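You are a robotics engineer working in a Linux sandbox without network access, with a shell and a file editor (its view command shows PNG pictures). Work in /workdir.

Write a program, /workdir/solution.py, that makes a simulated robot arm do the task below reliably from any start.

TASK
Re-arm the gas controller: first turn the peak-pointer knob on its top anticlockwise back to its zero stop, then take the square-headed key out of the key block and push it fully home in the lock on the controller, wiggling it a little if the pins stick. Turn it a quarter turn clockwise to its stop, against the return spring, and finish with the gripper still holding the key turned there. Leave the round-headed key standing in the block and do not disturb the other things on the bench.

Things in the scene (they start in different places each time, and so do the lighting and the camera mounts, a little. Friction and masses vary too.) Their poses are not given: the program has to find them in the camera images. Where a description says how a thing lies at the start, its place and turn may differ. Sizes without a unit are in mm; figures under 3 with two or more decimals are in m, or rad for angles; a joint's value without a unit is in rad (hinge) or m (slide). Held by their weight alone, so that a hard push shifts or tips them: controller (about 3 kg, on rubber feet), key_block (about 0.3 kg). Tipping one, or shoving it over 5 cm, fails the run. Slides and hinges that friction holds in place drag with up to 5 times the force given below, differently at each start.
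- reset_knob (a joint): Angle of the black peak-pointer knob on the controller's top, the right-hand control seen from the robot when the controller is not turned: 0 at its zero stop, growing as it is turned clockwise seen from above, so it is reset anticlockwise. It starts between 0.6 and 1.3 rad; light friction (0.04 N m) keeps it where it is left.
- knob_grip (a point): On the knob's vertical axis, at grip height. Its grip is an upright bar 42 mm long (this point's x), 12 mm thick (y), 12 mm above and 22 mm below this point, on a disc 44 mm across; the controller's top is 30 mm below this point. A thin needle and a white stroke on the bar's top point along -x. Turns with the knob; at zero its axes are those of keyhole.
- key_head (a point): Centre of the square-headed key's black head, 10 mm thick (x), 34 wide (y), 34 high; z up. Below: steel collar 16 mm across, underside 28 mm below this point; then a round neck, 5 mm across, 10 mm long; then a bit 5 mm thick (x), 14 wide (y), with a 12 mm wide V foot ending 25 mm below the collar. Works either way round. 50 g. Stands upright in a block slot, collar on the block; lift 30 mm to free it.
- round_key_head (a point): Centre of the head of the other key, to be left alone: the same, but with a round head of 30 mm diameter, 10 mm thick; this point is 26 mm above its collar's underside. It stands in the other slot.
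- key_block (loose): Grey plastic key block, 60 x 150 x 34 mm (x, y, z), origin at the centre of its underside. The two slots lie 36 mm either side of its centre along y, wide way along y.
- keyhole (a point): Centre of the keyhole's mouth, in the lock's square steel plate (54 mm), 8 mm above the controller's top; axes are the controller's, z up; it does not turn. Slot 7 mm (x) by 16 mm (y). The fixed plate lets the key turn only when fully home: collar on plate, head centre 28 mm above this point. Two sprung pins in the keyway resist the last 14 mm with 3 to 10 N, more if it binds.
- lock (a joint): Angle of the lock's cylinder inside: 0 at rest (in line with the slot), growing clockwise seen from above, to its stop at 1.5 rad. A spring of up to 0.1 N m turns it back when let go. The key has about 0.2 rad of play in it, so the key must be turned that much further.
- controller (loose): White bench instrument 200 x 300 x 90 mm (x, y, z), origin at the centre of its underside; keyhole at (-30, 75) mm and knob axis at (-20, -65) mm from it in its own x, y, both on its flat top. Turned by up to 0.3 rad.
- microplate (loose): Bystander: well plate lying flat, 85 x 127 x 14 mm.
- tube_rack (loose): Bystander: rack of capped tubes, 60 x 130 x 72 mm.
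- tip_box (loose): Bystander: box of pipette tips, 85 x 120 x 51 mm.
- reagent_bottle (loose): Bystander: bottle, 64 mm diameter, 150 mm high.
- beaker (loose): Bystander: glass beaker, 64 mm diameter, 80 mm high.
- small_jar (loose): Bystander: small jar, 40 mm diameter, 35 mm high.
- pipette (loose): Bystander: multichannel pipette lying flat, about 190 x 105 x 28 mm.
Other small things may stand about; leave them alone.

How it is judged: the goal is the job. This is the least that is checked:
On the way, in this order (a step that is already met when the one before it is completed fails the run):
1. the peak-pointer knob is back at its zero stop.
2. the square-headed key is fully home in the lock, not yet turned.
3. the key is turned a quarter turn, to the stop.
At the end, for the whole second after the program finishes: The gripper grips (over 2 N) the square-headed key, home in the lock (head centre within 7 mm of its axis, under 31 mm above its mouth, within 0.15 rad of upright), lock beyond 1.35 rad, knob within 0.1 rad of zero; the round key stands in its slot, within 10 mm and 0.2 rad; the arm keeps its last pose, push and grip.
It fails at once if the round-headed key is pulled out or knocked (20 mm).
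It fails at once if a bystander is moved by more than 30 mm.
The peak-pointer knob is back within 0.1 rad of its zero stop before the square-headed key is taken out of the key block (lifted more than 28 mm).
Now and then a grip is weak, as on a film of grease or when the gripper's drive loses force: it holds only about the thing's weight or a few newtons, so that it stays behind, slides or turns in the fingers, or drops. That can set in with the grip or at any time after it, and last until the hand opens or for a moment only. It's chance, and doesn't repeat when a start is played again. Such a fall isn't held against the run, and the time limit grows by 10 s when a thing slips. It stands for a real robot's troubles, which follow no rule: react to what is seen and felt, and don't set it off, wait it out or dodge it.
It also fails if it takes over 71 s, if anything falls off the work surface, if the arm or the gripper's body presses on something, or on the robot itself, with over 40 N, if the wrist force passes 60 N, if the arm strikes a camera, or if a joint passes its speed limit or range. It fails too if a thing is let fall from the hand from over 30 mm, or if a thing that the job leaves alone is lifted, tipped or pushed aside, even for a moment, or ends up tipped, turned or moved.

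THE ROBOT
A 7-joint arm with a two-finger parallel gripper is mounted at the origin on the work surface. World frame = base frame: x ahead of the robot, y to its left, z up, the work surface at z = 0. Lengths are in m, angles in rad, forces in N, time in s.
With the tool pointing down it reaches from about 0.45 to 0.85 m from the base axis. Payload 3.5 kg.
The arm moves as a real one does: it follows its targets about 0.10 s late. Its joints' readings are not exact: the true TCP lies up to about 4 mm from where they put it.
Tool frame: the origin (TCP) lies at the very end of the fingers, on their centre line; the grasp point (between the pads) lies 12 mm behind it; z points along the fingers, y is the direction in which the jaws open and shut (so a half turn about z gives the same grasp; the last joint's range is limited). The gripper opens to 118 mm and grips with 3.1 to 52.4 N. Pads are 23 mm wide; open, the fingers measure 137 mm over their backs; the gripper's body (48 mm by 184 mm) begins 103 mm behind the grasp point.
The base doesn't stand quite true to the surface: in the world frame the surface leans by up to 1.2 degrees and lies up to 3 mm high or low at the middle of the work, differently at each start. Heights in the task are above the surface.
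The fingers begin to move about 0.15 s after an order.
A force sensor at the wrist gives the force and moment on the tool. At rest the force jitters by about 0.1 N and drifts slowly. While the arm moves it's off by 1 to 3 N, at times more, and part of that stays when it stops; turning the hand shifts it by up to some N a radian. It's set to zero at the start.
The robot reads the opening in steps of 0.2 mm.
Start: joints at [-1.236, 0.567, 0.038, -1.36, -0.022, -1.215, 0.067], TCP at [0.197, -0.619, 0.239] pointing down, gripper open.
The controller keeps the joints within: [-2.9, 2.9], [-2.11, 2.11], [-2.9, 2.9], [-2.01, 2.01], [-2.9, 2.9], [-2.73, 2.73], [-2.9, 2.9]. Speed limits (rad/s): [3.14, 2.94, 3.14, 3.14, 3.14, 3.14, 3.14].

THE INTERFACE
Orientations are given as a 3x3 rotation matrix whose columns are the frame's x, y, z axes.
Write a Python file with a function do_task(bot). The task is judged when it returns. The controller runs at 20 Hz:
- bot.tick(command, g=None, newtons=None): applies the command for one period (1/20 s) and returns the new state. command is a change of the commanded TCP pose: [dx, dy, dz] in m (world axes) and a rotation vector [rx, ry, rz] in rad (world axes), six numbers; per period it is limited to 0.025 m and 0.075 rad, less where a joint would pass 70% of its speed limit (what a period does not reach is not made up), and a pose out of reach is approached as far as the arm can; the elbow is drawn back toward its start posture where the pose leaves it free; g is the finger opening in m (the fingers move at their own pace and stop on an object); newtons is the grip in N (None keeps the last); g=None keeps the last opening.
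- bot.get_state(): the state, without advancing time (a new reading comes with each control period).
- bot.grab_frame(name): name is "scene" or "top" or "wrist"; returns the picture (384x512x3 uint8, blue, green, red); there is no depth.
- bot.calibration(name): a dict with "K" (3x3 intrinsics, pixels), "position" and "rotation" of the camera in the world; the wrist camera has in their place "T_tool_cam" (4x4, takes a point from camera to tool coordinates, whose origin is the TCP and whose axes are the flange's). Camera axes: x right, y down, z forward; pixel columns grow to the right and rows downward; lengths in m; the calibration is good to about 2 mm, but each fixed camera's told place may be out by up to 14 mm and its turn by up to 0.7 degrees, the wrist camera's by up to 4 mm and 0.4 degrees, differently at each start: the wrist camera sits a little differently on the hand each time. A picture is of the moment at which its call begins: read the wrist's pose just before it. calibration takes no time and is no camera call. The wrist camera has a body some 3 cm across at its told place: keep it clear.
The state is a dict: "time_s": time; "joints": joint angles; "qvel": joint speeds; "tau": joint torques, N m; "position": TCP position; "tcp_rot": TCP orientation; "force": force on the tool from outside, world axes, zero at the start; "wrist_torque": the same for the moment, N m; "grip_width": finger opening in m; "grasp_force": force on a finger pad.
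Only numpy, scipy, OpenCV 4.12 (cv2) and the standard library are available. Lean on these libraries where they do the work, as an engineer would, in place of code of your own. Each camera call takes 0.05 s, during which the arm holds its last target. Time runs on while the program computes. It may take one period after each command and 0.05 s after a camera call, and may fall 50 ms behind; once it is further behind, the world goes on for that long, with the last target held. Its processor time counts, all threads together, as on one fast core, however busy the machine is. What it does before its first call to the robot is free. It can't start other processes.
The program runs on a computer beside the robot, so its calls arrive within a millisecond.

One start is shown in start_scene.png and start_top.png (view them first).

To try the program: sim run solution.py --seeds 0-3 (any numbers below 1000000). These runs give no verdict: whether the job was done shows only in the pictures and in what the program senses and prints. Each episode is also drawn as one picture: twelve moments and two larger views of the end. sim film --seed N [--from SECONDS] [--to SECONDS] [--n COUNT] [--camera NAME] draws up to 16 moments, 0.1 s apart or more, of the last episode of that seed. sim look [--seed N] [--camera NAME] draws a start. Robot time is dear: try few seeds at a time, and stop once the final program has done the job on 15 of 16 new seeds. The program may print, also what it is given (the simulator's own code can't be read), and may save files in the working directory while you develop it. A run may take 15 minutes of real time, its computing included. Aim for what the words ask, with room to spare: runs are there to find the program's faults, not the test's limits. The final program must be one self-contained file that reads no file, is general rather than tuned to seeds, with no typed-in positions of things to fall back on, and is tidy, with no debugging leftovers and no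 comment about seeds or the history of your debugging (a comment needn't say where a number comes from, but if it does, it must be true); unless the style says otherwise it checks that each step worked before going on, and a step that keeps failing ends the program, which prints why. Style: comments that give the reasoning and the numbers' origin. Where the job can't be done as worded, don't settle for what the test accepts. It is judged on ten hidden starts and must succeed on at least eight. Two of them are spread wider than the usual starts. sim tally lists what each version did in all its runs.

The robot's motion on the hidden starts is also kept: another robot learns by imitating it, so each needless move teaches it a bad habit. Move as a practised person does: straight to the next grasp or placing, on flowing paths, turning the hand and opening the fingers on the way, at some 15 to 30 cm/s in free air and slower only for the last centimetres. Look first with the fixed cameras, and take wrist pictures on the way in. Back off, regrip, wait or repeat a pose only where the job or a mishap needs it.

View /workdir/start_scene.png

View /workdir/start_top.png

```bash
cd /workdir; ls -la; sim --help; sim run --help; sim look --help; sim film --help; nproc; python3 -V
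```

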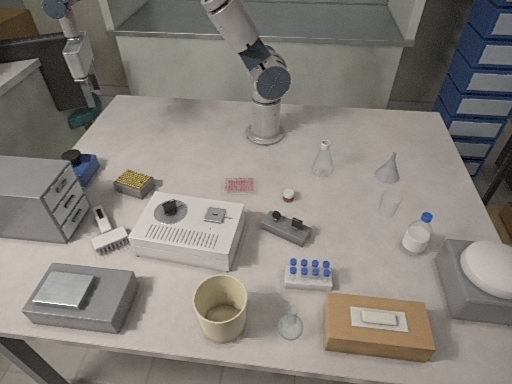

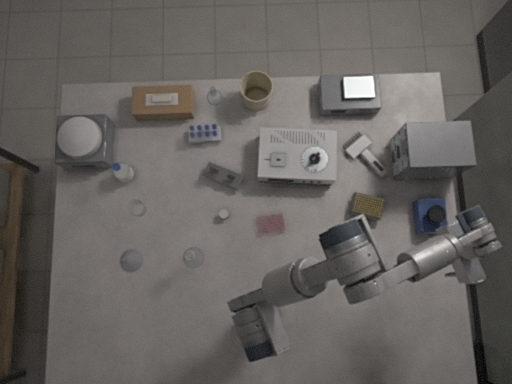

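```text
total 520
drwxr-xr-x  3 agent agent   4096 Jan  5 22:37 .
drwxr-xr-x 23 root  root    4096 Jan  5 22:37 ..
drwxr-xr-x  2 agent agent   4096 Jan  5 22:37 pics
-rw-r--r--  1 agent agent 269159 Jan  1  1970 start_scene.png
-rw-r--r--  1 agent agent 248578 Jan  1  1970 start_top.png
usage: sim [-h] {run,look,film,tally} ...

positional arguments:
  {run,look,film,tally}

options:
  -h, --help            show this help message and exit
usage: sim run [-h] [--seeds SEEDS] [--film] program

positional arguments:
  program

options:
  -h, --help     show this help message and exit
  --seeds SEEDS
  --film
usage: sim look [-h] [--seed SEED] [--camera CAMERA]

options:
  -h, --help       show this help message and exit
  --seed SEED
  --camera CAMERA
usage: sim film [-h] [--seed SEED] [--from START] [--to STOP] [--n N]
                [--camera CAMERA]

options:
  -h, --help       show this help message and exit
  --seed SEED
  --from START
  --to STOP
  --n N
  --camera CAMERA
4
Python 3.13.15
```

```bash
cd /workdir; sim look --seed 1; sim look --seed 1 --camera wrist; sim look --seed 2 --camera top; ls -la pics; sim tally; python3 -c "import cv2,scipy,numpy;print(cv2.__version__,scipy.__version__,numpy.__version__)"; python3 -c "import matplotlib"
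```

```text
picture: /workdir/pics/look_1.png
picture: /workdir/pics/look_2.png
picture: /workdir/pics/look_3.png
total 792
drwxr-xr-x 2 agent agent   4096 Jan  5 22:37 .
drwxr-xr-x 3 agent agent   4096 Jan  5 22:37 ..
-rw-r--r-- 1 agent agent 273176 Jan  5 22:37 look_1.png
-rw-r--r-- 1 agent agent 276447 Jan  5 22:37 look_2.png
-rw-r--r-- 1 agent agent 248658 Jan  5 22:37 look_3.png
no runs yet
4.12.0 1.16.1 2.3.5
Traceback (most recent call last):
  File "<string>", line 1, in <module>
    import matplotlib
ModuleNotFoundError: No module named 'matplotlib'
```

View /workdir/pics/look_1.png

View /workdir/pics/look_2.png

View /workdir/pics/look_3.png

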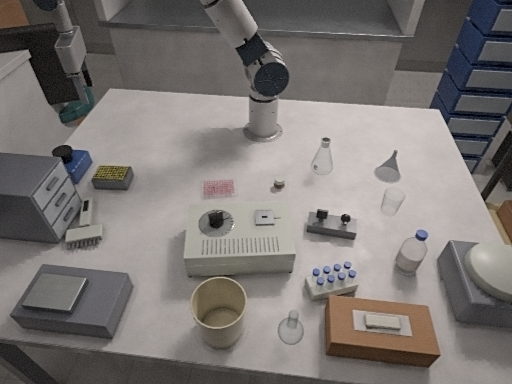

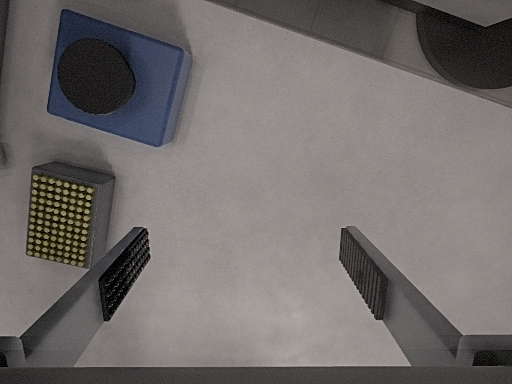

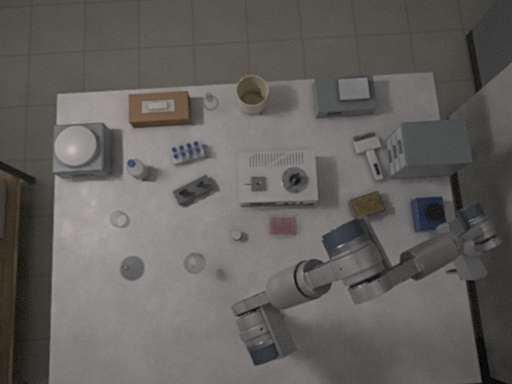

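```bash
cd /workdir; mkdir -p data; cat > probe0.py <<'E'
import numpy as np, pickle, os, hashlib
def do_task(bot):
    np.set_printoptions(precision=4,suppress=True)
    d={'s':bot.get_state()}
    for n in ('scene','top','wrist'):
        d[n]=bot.grab_frame(n); d['c'+n]=bot.calibration(n); print(n,d['c'+n])
    print(d['s'])
    h=hashlib.md5(str(d['ctop']).encode()).hexdigest()[:6]
    pickle.dump(d,open('/workdir/data/start_%s.pkl'%h,'wb')); print(h)
E
time sim run probe0.py --seeds 0-1; ls data pics
```

```text
seed 0: ran (1.45 s)
  peaks (forces smoothed over 0.04 s; joint_speed as a share of its limit): {'wrist_N': 0.11, 'joint_speed': 0.0}
  printed:
    scene {'K': array([[351.942 ,   0.    , 251.1642],
           [  0.    , 351.942 , 195.3676],
           [  0.    ,   0.    ,   1.    ]]), 'position': array([1.2665, 0.104 , 0.9077]), 'rotation': array([[-0.1531,  0.7054, -0.6921],
           [ 0.9879,  0.1256, -0.0905],
           [ 0.0231, -0.6976, -0.7162]])}
    top {'K': array([[457.0694,   0.    , 256.3233],
           [  0.    , 457.0694, 186.4099],
           [  0.    ,   0.    ,   1.    ]]), 'position': array([ 0.1503, -0.0311,  1.7873]), 'rotation': array([[-0.025 , -0.9783,  0.2058],
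           [-0.9996,  0.0274,  0.0085],
           [-0.0139, -0.2055, -0.9786]])}
    wrist {'K': array([[317.727 ,   0.    , 248.335 ],
           [  0.    , 317.727 , 194.4483],
           [  0.    ,   0.    ,   1.    ]]), 'T_tool_cam': array([[-0.0004, -0.9662, -0.2578,  0.0791],
           [ 1.    , -0.0004, -0.0001,  0.0007],
           [-0.    , -0.2578,  0.9662, -0.1843],
           [ 0.    ,  0.    ,  0.    ,  1.    ]])}
    {'time_s': 0.0, 'joints': array([-1.2362,  0.5674,  0.0386, -1.3606, -0.022 , -1.2153,  0.067 ]), 'qvel': array([-0.0026, -0.0012, -0.0022,  0.    ,  0.0013,  0.0033,  0.0005]), 'tau': array([ -0.1998, -54.3032,  -1.7315,  11.8689,  -0.5914,   0.0091,
             0.0042]), 'position': array([ 0.1969, -0.6192,  0.2378]), 'tcp_rot': array([[ 0.303 , -0.953 , -0.0004],
           [-0.953 , -0.303 ,  0.0013],
           [-0.0013, -0.    , -1.    ]]), 'force': array([0., 0., 0.]), 'wrist_torque': array([-0.002 , -0.0013, -0.003 ]), 'grasp_force': 0.0, 'grip_width': 0.117912}
    aa5994
seed 1: ran (1.45 s)
  peaks (forces smoothed over 0.04 s; joint_speed as a share of its limit): {'wrist_N': 0.11, 'joint_speed': 0.0}
  printed:
    scene {'K': array([[351.942 ,   0.    , 251.1642],
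           [  0.    , 351.942 , 195.3676],
           [  0.    ,   0.    ,   1.    ]]), 'position': array([1.2865, 0.0959, 0.8448]), 'rotation': array([[-0.1198,  0.6882, -0.7155],
           [ 0.9927,  0.0913, -0.0784],
           [ 0.0114, -0.7197, -0.6942]])}
    top {'K': array([[457.0694,   0.    , 256.3233],
           [  0.    , 457.0694, 186.4099],
           [  0.    ,   0.    ,   1.    ]]), 'position': array([0.1521, 0.0044, 1.8052]), 'rotation': array([[-0.0334, -0.9801,  0.1955],
           [-0.9994,  0.0353,  0.0063],
           [-0.0131, -0.1952, -0.9807]])}
    wrist {'K': array([[317.727 ,   0.    , 248.335 ],
           [  0.    , 317.727 , 194.4483],
           [  0.    ,   0.    ,   1.    ]]), 'T_tool_cam': array([[-0.0004, -0.9662, -0.2578,  0.0791],
           [ 1.    , -0.0004, -0.0001,  0.0007],
           [-0.    , -0.2578,  0.9662, -0.1843],
           [ 0.    ,  0.    ,  0.    ,  1.    ]])}
    {'time_s': 0.0, 'joints': array([-1.2362,  0.5674,  0.0386, -1.3606, -0.022 , -1.2153,  0.067 ]), 'qvel': array([-0.0022,  0.    ,  0.0027,  0.0022,  0.0011,  0.0025,  0.001 ]), 'tau': array([  0.6109, -54.6106,  -1.4818,  11.8327,  -0.5469,   0.0002,
             0.0042]), 'position': array([ 0.1969, -0.6192,  0.2378]), 'tcp_rot': array([[ 0.303 , -0.953 , -0.0004],
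           [-0.953 , -0.303 ,  0.0013],
           [-0.0013, -0.    , -1.    ]]), 'force': array([0., 0., 0.]), 'wrist_torque': array([ 0.0029, -0.0067,  0.002 ]), 'grasp_force': 0.0, 'grip_width': 0.117912}
    bee403
2 run
data:
start_aa5994.pkl
start_bee403.pkl

pics:
look_1.png
look_2.png
look_3.png

real	0m2.127s
user	0m0.009s
sys	0m0.013s
```

```bash
cd /workdir; cat > probe0.py <<'E'
import numpy as np, pickle, os, hashlib
def do_task(bot):
    d={'s':bot.get_state()}
    for n in ('scene','top','wrist'):
        d[n]=bot.grab_frame(n); d['c'+n]=bot.calibration(n)
    h=hashlib.md5(d['ctop']['position'].tobytes()).hexdigest()[:6]
    pickle.dump(d,open('/workdir/data/start_%s.pkl'%h,'wb')); print('H',h)
E
rm data/*; sim run probe0.py --seeds 0-15 > p0.txt; python3 - <<'E'
import re,os,pickle,cv2,numpy as np
t=open('/workdir/p0.txt').read()
for s,h in zip(re.findall(r'seed (\d+):',t),re.findall(r'H (\w+)',t)): os.rename(f'/workdir/data/start_{h}.pkl',f'/workdir/data/s{s}.pkl')
def ortho(img,c,z,x0=.85,y0=.45,res=.002,n=(250,400)):
    r,q=np.mgrid[:n[0],:n[1]]
    P=np.stack([x0-r*res,y0-q*res,z+0*r],-1)
    p=(P-c['position'])@c['rotation']@c['K'].T
    p=(p[...,:2]/p[...,2:]).astype('f4')
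    return cv2.remap(img,p[...,0],p[...,1],cv2.INTER_CUBIC)
for n in('top','scene'):
    ims=[]
    for s in range(16):
        d=pickle.load(open(f'/workdir/data/s{s}.pkl','rb'))
        ims.append(ortho(d[n],d['c'+n],.09))
    cv2.imwrite(f'/workdir/pics/o_{n}.png',np.vstack([np.hstack(ims[i:i+4]) for i in range(0,16,4)]))
E
```

View /workdir/pics/o_top.png

View /workdir/pics/o_scene.png

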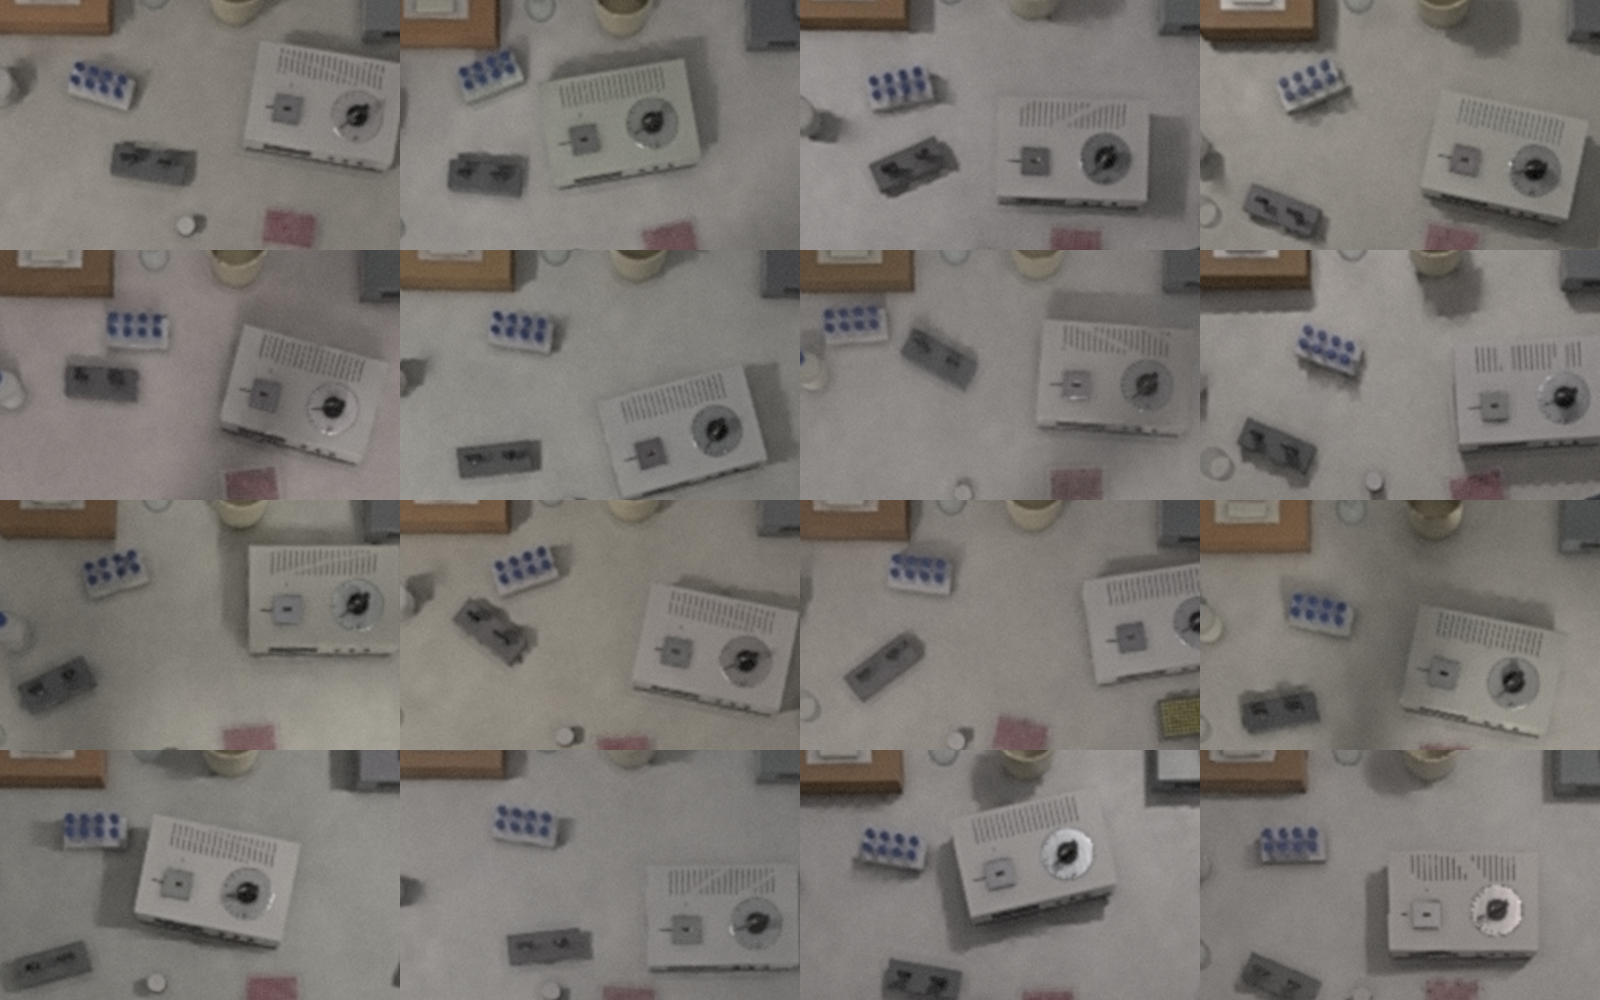

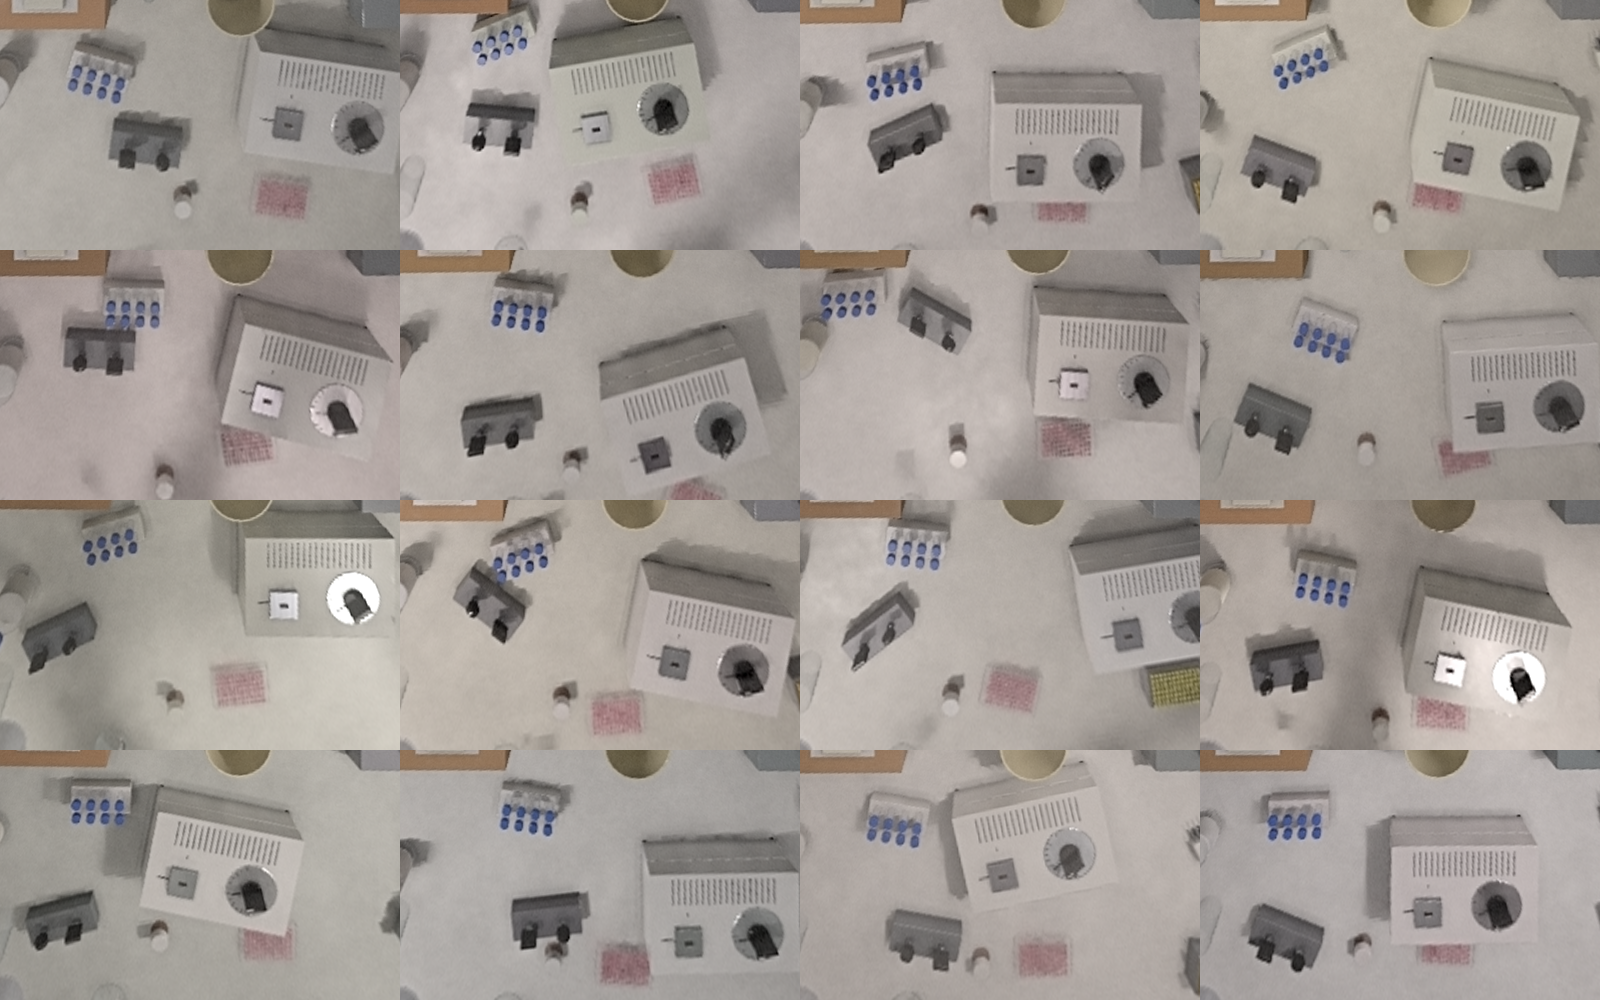

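```bash
cd /workdir; python3 - <<'E'
import pickle,cv2,numpy as np
W=[pickle.load(open(f'data/s{s}.pkl','rb'))['wrist'] for s in range(16)]
cv2.imwrite('pics/a.png',np.vstack([np.hstack([w[150:] for w in W[i:i+3]]) for i in range(0,15,3)]))
cv2.imwrite('pics/b.png',np.vstack([np.hstack([cv2.resize((255*(W[s][210:340,a:a+110]/255.)**.6).astype('u1'),None,fx=6,fy=6,interpolation=cv2.INTER_CUBIC) for a in (65,320)]) for s in (0,5)]))
E
```

View /workdir/pics/a.png

View /workdir/pics/b.png

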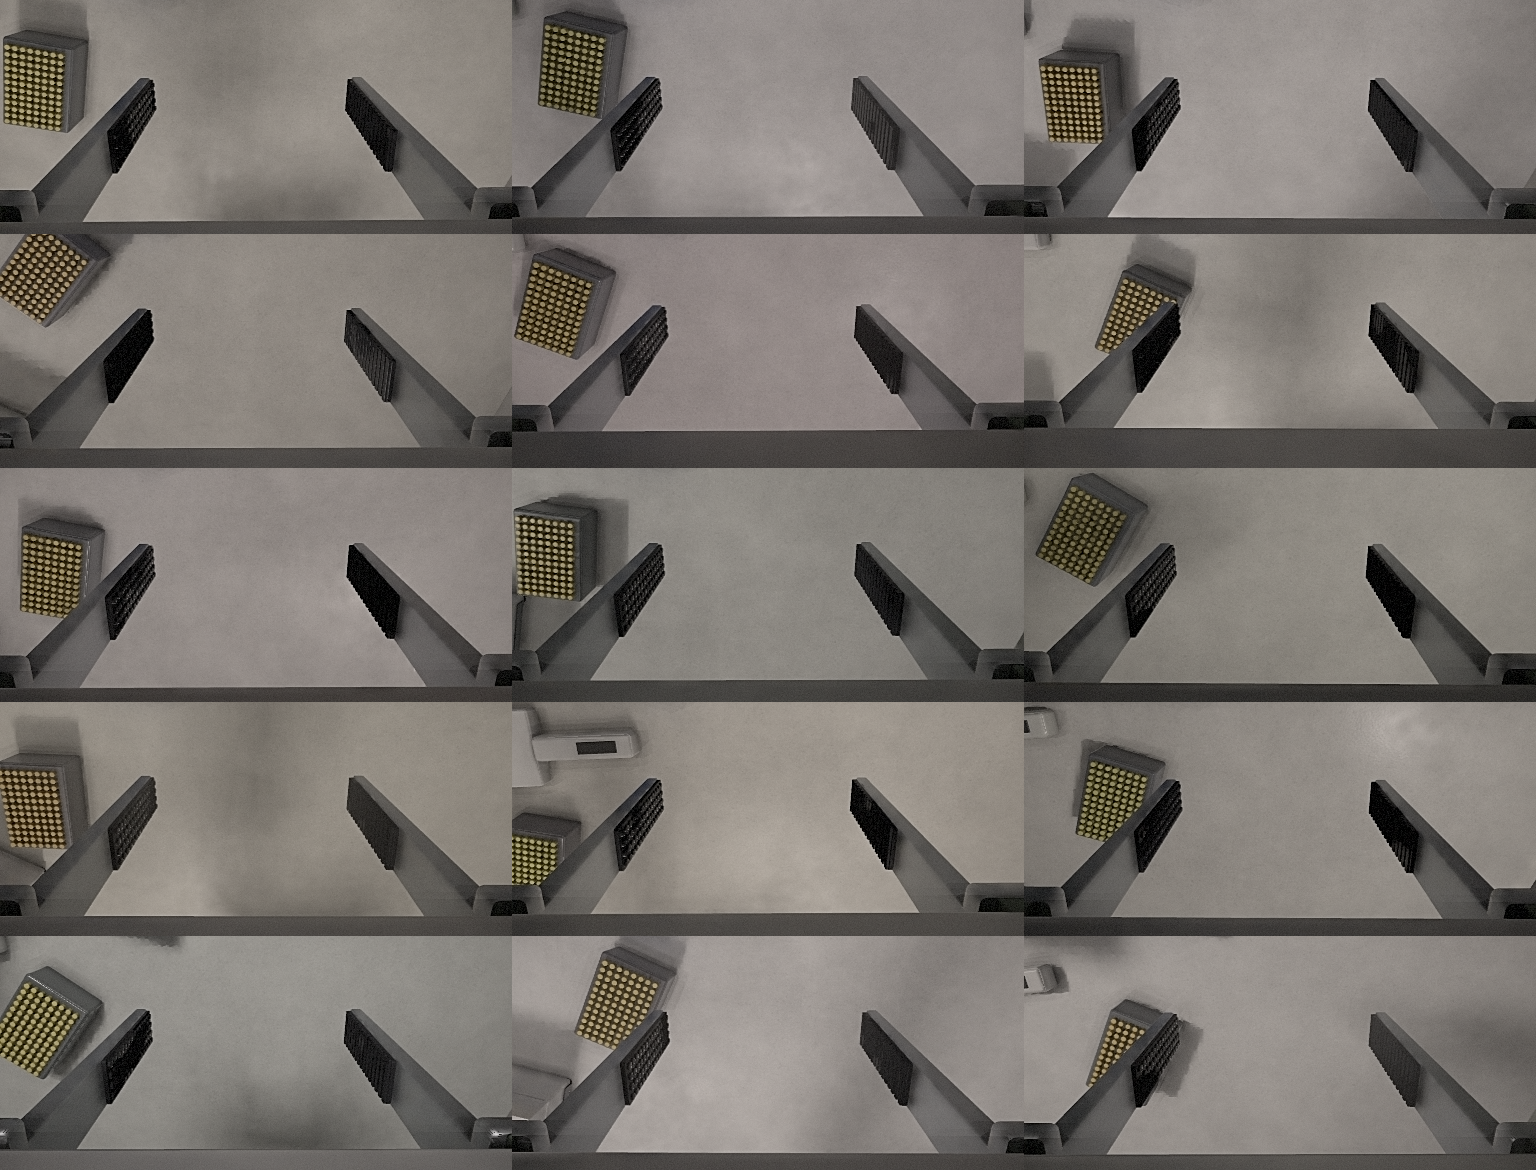

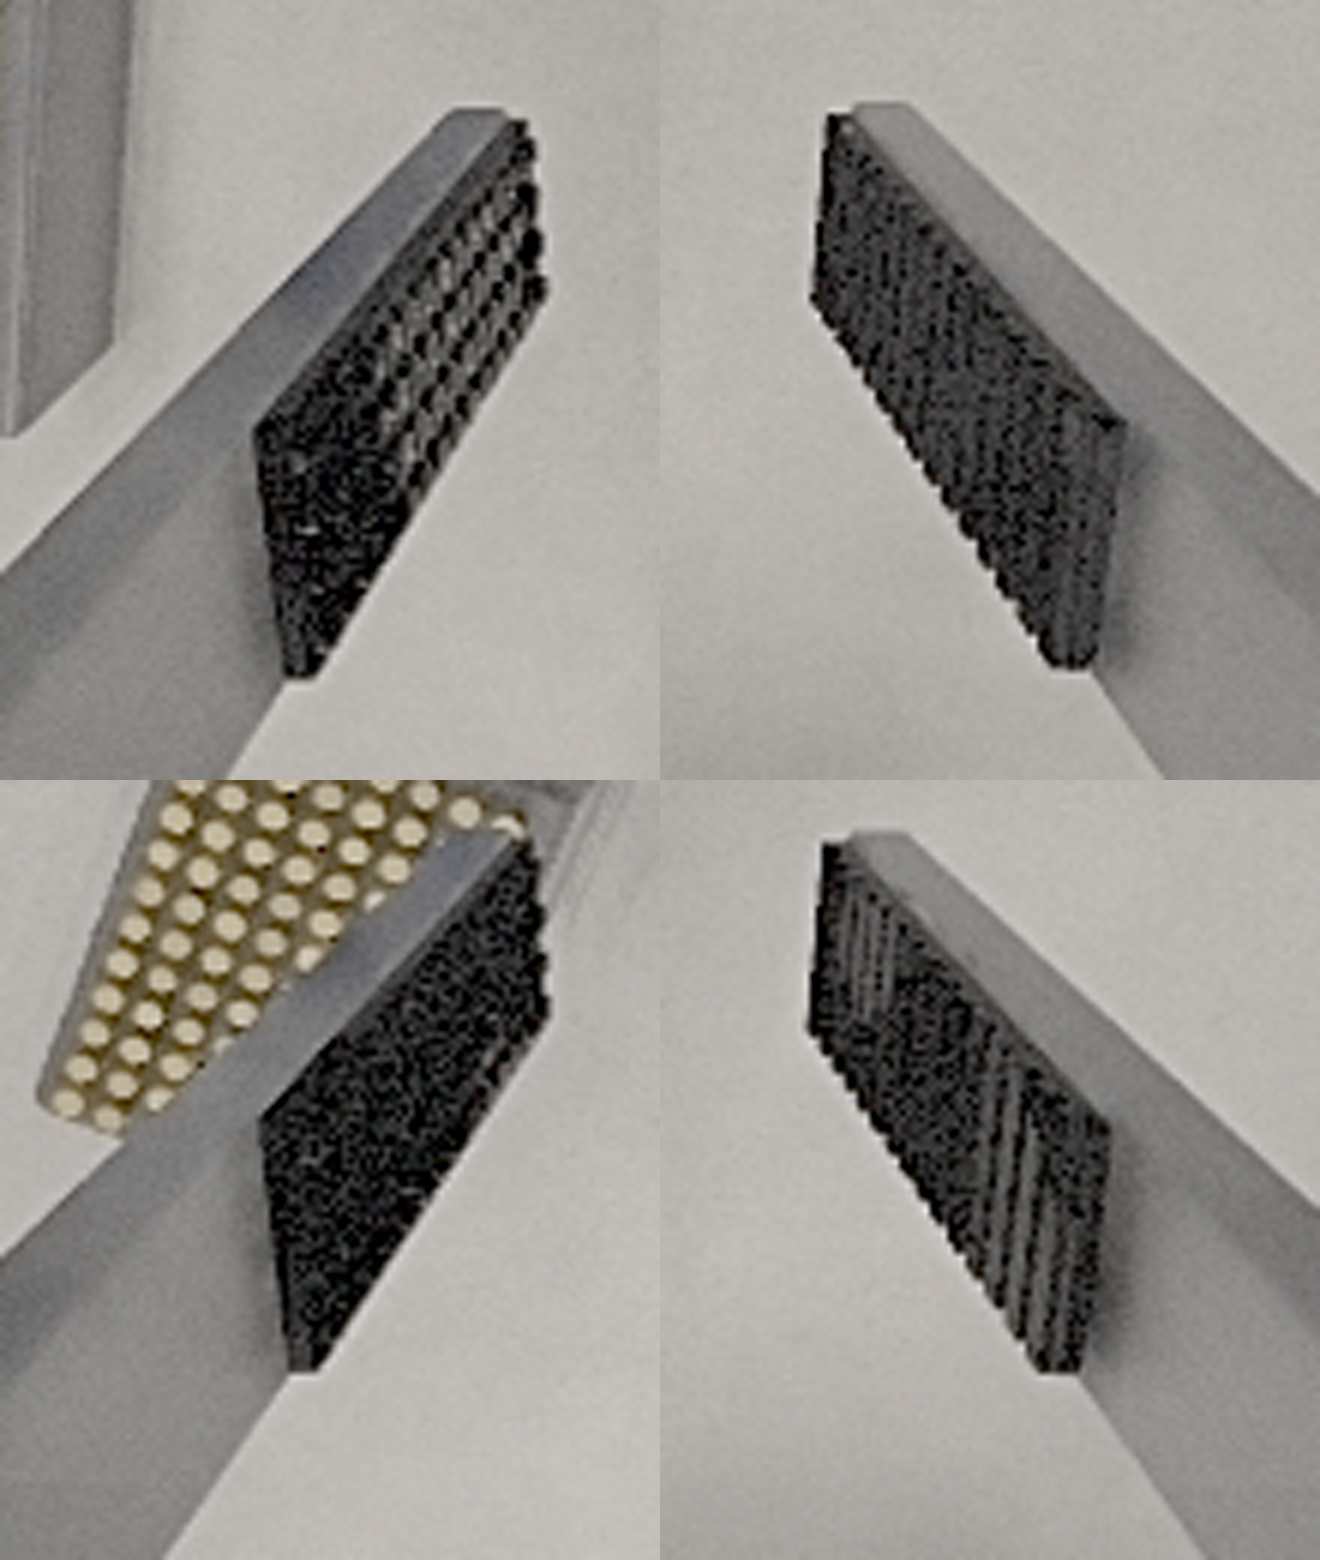

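```bash
cd /workdir; cat > vis0.py <<'E'
import numpy as np, cv2
from scipy.spatial.transform import Rotation
def rot_z(a):
    c,s=np.cos(a),np.sin(a); return np.array([[c,-s,0],[s,c,0],[0,0,1.]])
class View:
    def __init__(s,img,K,pos,rot):
        s.img,s.K,s.pos,s.rot=img,K,pos,rot
        s.grey=cv2.cvtColor(img,cv2.COLOR_BGR2GRAY).astype('f4')
    def project(s,P):
        p=(P-s.pos)@(s.rot@s.K.T); return p[...,:2]/p[...,2:]
    def plan(s,img,corner,res,shape):
        H=s.K@s.rot.T@np.column_stack([[0,res,0],[res,0,0],corner-s.pos])
        return cv2.warpPerspective(img,H,shape[::-1],flags=cv2.INTER_LINEAR|cv2.WARP_INVERSE_MAP,borderMode=cv2.BORDER_REPLICATE)
def rect(cx,cy,a,b,step=.004):
    P=[];N=[]
    for sg in(-1,1):
        for t in np.arange(-b/2+step/2,b/2,step): P.append((cx+sg*a/2,cy+t));N.append(sg)
        for t in np.arange(-a/2+step/2,a/2,step): P.append((cx+t,cy+sg*b/2));N.append(sg*1j)
    return np.array(P)@[1,1j],np.array(N)
def circ(cx,cy,r,step=.004):
    n=np.exp(1j*np.arange(0,2*np.pi,step/r)); return cx+1j*cy+r*n,n
def sweep(F,P,N,W,yaws,res,power):
    out=[];h=int(np.abs(P).max()/res)+2
    for a in yaws:
        e=np.exp(1j*a);p=P*e/res;k=np.zeros((2*h+1,)*2,'c8')
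        np.add.at(k,(np.rint(p.real).astype(int)+h,np.rint(p.imag).astype(int)+h),W*(N*e)**power/W.sum())
        out.append(sum(cv2.filter2D(np.ascontiguousarray(f(F)),-1,np.ascontiguousarray(f(k)),borderType=cv2.BORDER_CONSTANT) for f in(np.real,np.imag)))
    return np.array(out)
def field(v,corner,res,shape,eps):
    g=cv2.GaussianBlur(np.log(v.plan(v.grey,corner,res,shape)+10),(0,0),.7)
    G=(cv2.Sobel(g,-1,0,1)+1j*cv2.Sobel(g,-1,1,0))/8
    return G/np.sqrt(np.abs(G)**2+eps**2)
def coarse(v):
    res=.004;shape=(190,350);c=np.array([.22,-.7,.09])
    parts=[rect(0,0,.2,.3),circ(-.02,-.065,.052),circ(-.02,-.065,.022),rect(-.03,.075,.054,.054)]
    P,N=map(np.concatenate,zip(*parts));W=np.concatenate([np.full(len(p[0]),w) for p,w in zip(parts,(.6,1,1,1.5))])
    ya=np.arange(-.5,.51,.05)
    S=sweep(field(v,c,res,shape,.02)**2,P,N,W,ya,res,2)
    k,i,j=np.unravel_index(S.argmax(),S.shape);C=(c[0]+i*res,c[1]+j*res,ya[k]);s1=S.max()
    S[:,max(i-8,0):i+8,max(j-8,0):j+8]=0;s2=S.max()
    c[2]=.03;P,N=rect(0,0,.064,.152);ya=np.arange(-1.6,1.6,.1)
    S=sweep(field(v,c,res,shape,.05),P,N,np.ones(len(P)),ya,res,1);B=[]
    for _ in range(3):
        k,i,j=np.unravel_index(S.argmax(),S.shape);B.append((c[0]+i*res,c[1]+j*res,ya[k],S.max()))
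        S[:,max(i-15,0):i+15,max(j-15,0):j+15]=0
    return np.array(C+(s1,s2)),np.array(B)
if __name__=='__main__':
    import pickle,time
    cv2.setNumThreads(1);np.set_printoptions(precision=3,suppress=True,linewidth=200)
    for s in range(16):
        d=pickle.load(open(f'data/s{s}.pkl','rb'));c=d['ctop'];t=time.time()
        C,B=coarse(View(d['top'],c['K'],c['position'],c['rotation']));print(s,C,B[0],B[1],round(time.time()-t,2))
E
python3 vis0.py
```

```text
0 [ 0.648 -0.204 -0.15   0.745  0.278] [ 0.3  -0.32  0.4   0.74] [ 0.536  0.144 -0.2    0.737] 0.31
1 [0.612 0.012 0.15  0.738 0.322] [ 0.508  0.288 -0.1    0.773] [ 0.272 -0.32   0.3    0.74 ] 0.28
2 [ 0.556 -0.096 -0.05   0.746  0.33 ] [ 0.316 -0.332  0.4    0.787] [0.532 0.24  0.4   0.706] 0.3
3 [ 0.544 -0.16  -0.2    0.79   0.348] [ 0.316 -0.356  0.4    0.796] [ 0.428  0.28  -0.4    0.714] 0.31
4 [ 0.568 -0.16  -0.25   0.56   0.276] [ 0.6    0.256 -0.1    0.87 ] [0.808 0.308 0.    0.672] 0.3
5 [ 0.492 -0.116  0.25   0.791  0.333] [0.444 0.252 0.1   0.837] [ 0.292 -0.332  0.3    0.821] 0.3
6 [ 0.604 -0.18  -0.1    0.612  0.28 ] [ 0.648  0.18  -0.5    0.835] [ 0.864  0.264 -1.5    0.662] 0.3
7 [ 0.568 -0.212  0.05   0.617  0.323] [ 0.468  0.308 -0.4    0.824] [ 0.32  -0.32   0.4    0.767] 0.3
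8 [ 0.66  -0.2    0.05   0.55   0.295] [0.488 0.348 0.4   0.756] [ 0.272 -0.356  0.4    0.695] 0.28
9 [ 0.56  -0.18  -0.2    0.797  0.319] [ 0.296 -0.344  0.4    0.788] [ 0.72   0.564 -1.6    0.711] 0.28
10 [ 0.616 -0.28   0.15   0.846  0.325] [0.536 0.28  0.7   0.764] [ 0.26  -0.32   0.3    0.639] 0.29
11 [ 0.516 -0.116 -0.2    0.631  0.3  ] [0.436 0.3   0.2   0.854] [ 0.284 -0.336  0.4    0.621] 0.28
12 [ 0.596  0.016 -0.2    0.772  0.347] [ 0.872 -0.248 -1.6    0.854] [0.428 0.36  0.3   0.795] 0.29
13 [ 0.524 -0.196  0.05   0.648  0.304] [0.464 0.164 0.1   0.788] [ 0.284 -0.32   0.4    0.769] 0.28
14 [ 0.648 -0.016  0.25   0.594  0.291] [ 0.396  0.212 -0.2    0.785] [ 0.788 -0.42   0.     0.779] 0.29
15 [ 0.548 -0.076  0.05   0.596  0.298] [ 0.396  0.3   -0.4    0.816] [ 0.3   -0.316  0.4    0.781] 0.29
```

```bash
cd /workdir; sed '/^if __name__/,$d' vis0.py | sed 's/range(3):/range(6):/' > probe1.py; cat >> probe1.py <<'E'
import pickle,hashlib
def do_task(bot):
    np.set_printoptions(precision=4,suppress=True)
    c=bot.calibration('top');h=hashlib.md5(c['position'].tobytes()).hexdigest()[:6]
    C,B=coarse(View(bot.grab_frame('top'),c['K'],c['position'],c['rotation']))
    B=[b for b in B if .1<b[1]<.45 and .35<b[0]<.7][0]
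    s=bot.get_state();cmd=[s['position'].copy(),s['tcp_rot'].copy()];log=[];fr=[]
    def snap(tag): st=bot.get_state();fr.append((tag,st,bot.grab_frame('wrist')))
    def go(p,yaw,T,g,tag,mid=False):
        R=rot_z(yaw)@np.diag([1,-1,-1.]);dp=np.array(p)-cmd[0];dr=Rotation.from_matrix(R@cmd[1].T).as_rotvec();n=int(T*20)
        u=np.linspace(0,1,n+1);u=np.diff(3*u*u-2*u**3)
        for i,k in enumerate(list(u)+[0]*5):
            cmd[0]=cmd[0]+dp*k
            log.append((cmd[0],bot.tick(np.r_[dp,dr]*k,g)))
            if mid and i in(n//2,3*n//4): snap(tag+'_m')
        cmd[1]=R;snap(tag)
    R=rot_z(C[2]);kn=np.r_[C[:2],.12]+R@[-.02,-.065,0];kh=np.r_[C[:2],.098]+R@[-.03,.075,0];z=np.array([0,0,1.])
    snap('start')
    go(kn+.1*z,C[2]-.95,2.2,.118,'knob1',True)
    go(kn+.035*z,C[2]-.95,.7,.05,'knob2')
    go(kn+.05*z,C[2],1.1,.05,'knob3')
    b=np.r_[B[:2],.062]
    go(b+.11*z,B[2]+1.57,2.3,.05,'key1',True)
    go(b+.045*z+rot_z(B[2])@[0,.036,0],B[2]+1.57,.7,.04,'key2')
    go(b+.11*z,B[2]+1.57,.6,.04,'key3')
    go(kh+.065*z,C[2]+1.57,1.6,.01,'lock',True)
    pickle.dump(dict(fr=fr,log=log,C=C,B=B,cw=bot.calibration('wrist')),open(f'/workdir/data/w_{h}.pkl','wb'));print('H',h)
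E
for s in 0 8 14; do sim run probe1.py --seeds $s > p1.txt; cat p1.txt; mv data/w_$(grep -oP 'H \K\w+' p1.txt).pkl data/w$s.pkl; done
python3 - <<'E'
import pickle,cv2,numpy as np
for s in(0,8,14):
    f=[x[2] for x in pickle.load(open(f'data/w{s}.pkl','rb'))['fr']];f=f[1:10]+f[11:]
    cv2.imwrite(f'pics/w{s}.png',np.vstack([np.hstack(f[i:i+3]) for i in range(0,12,3)]))
E
```

View /workdir/pics/w0.png

View /workdir/pics/w14.png

```text
seed 0: ran (13.33 s, 0.33 s of it while the program computed)
  peaks (forces smoothed over 0.04 s; joint_speed as a share of its limit): {'wrist_N': 2.31, 'joint_speed': 0.37}
  printed:
    H 453280
seed 0 drawn, picture: /workdir/pics/film_19_0.png
1 run
seed 8: ran (13.3 s, 0.3 s of it while the program computed)
  peaks (forces smoothed over 0.04 s; joint_speed as a share of its limit): {'wrist_N': 2.91, 'joint_speed': 0.37}
  printed:
    H 36cd97
seed 8 drawn, picture: /workdir/pics/film_20_8.png
1 run
seed 14: ran (13.32 s, 0.32 s of it while the program computed)
  peaks (forces smoothed over 0.04 s; joint_speed as a share of its limit): {'wrist_N': 2.89, 'joint_speed': 0.37}
  printed:
    H 5b5a5d
seed 14 drawn, picture: /workdir/pics/film_21_14.png
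1 run
```

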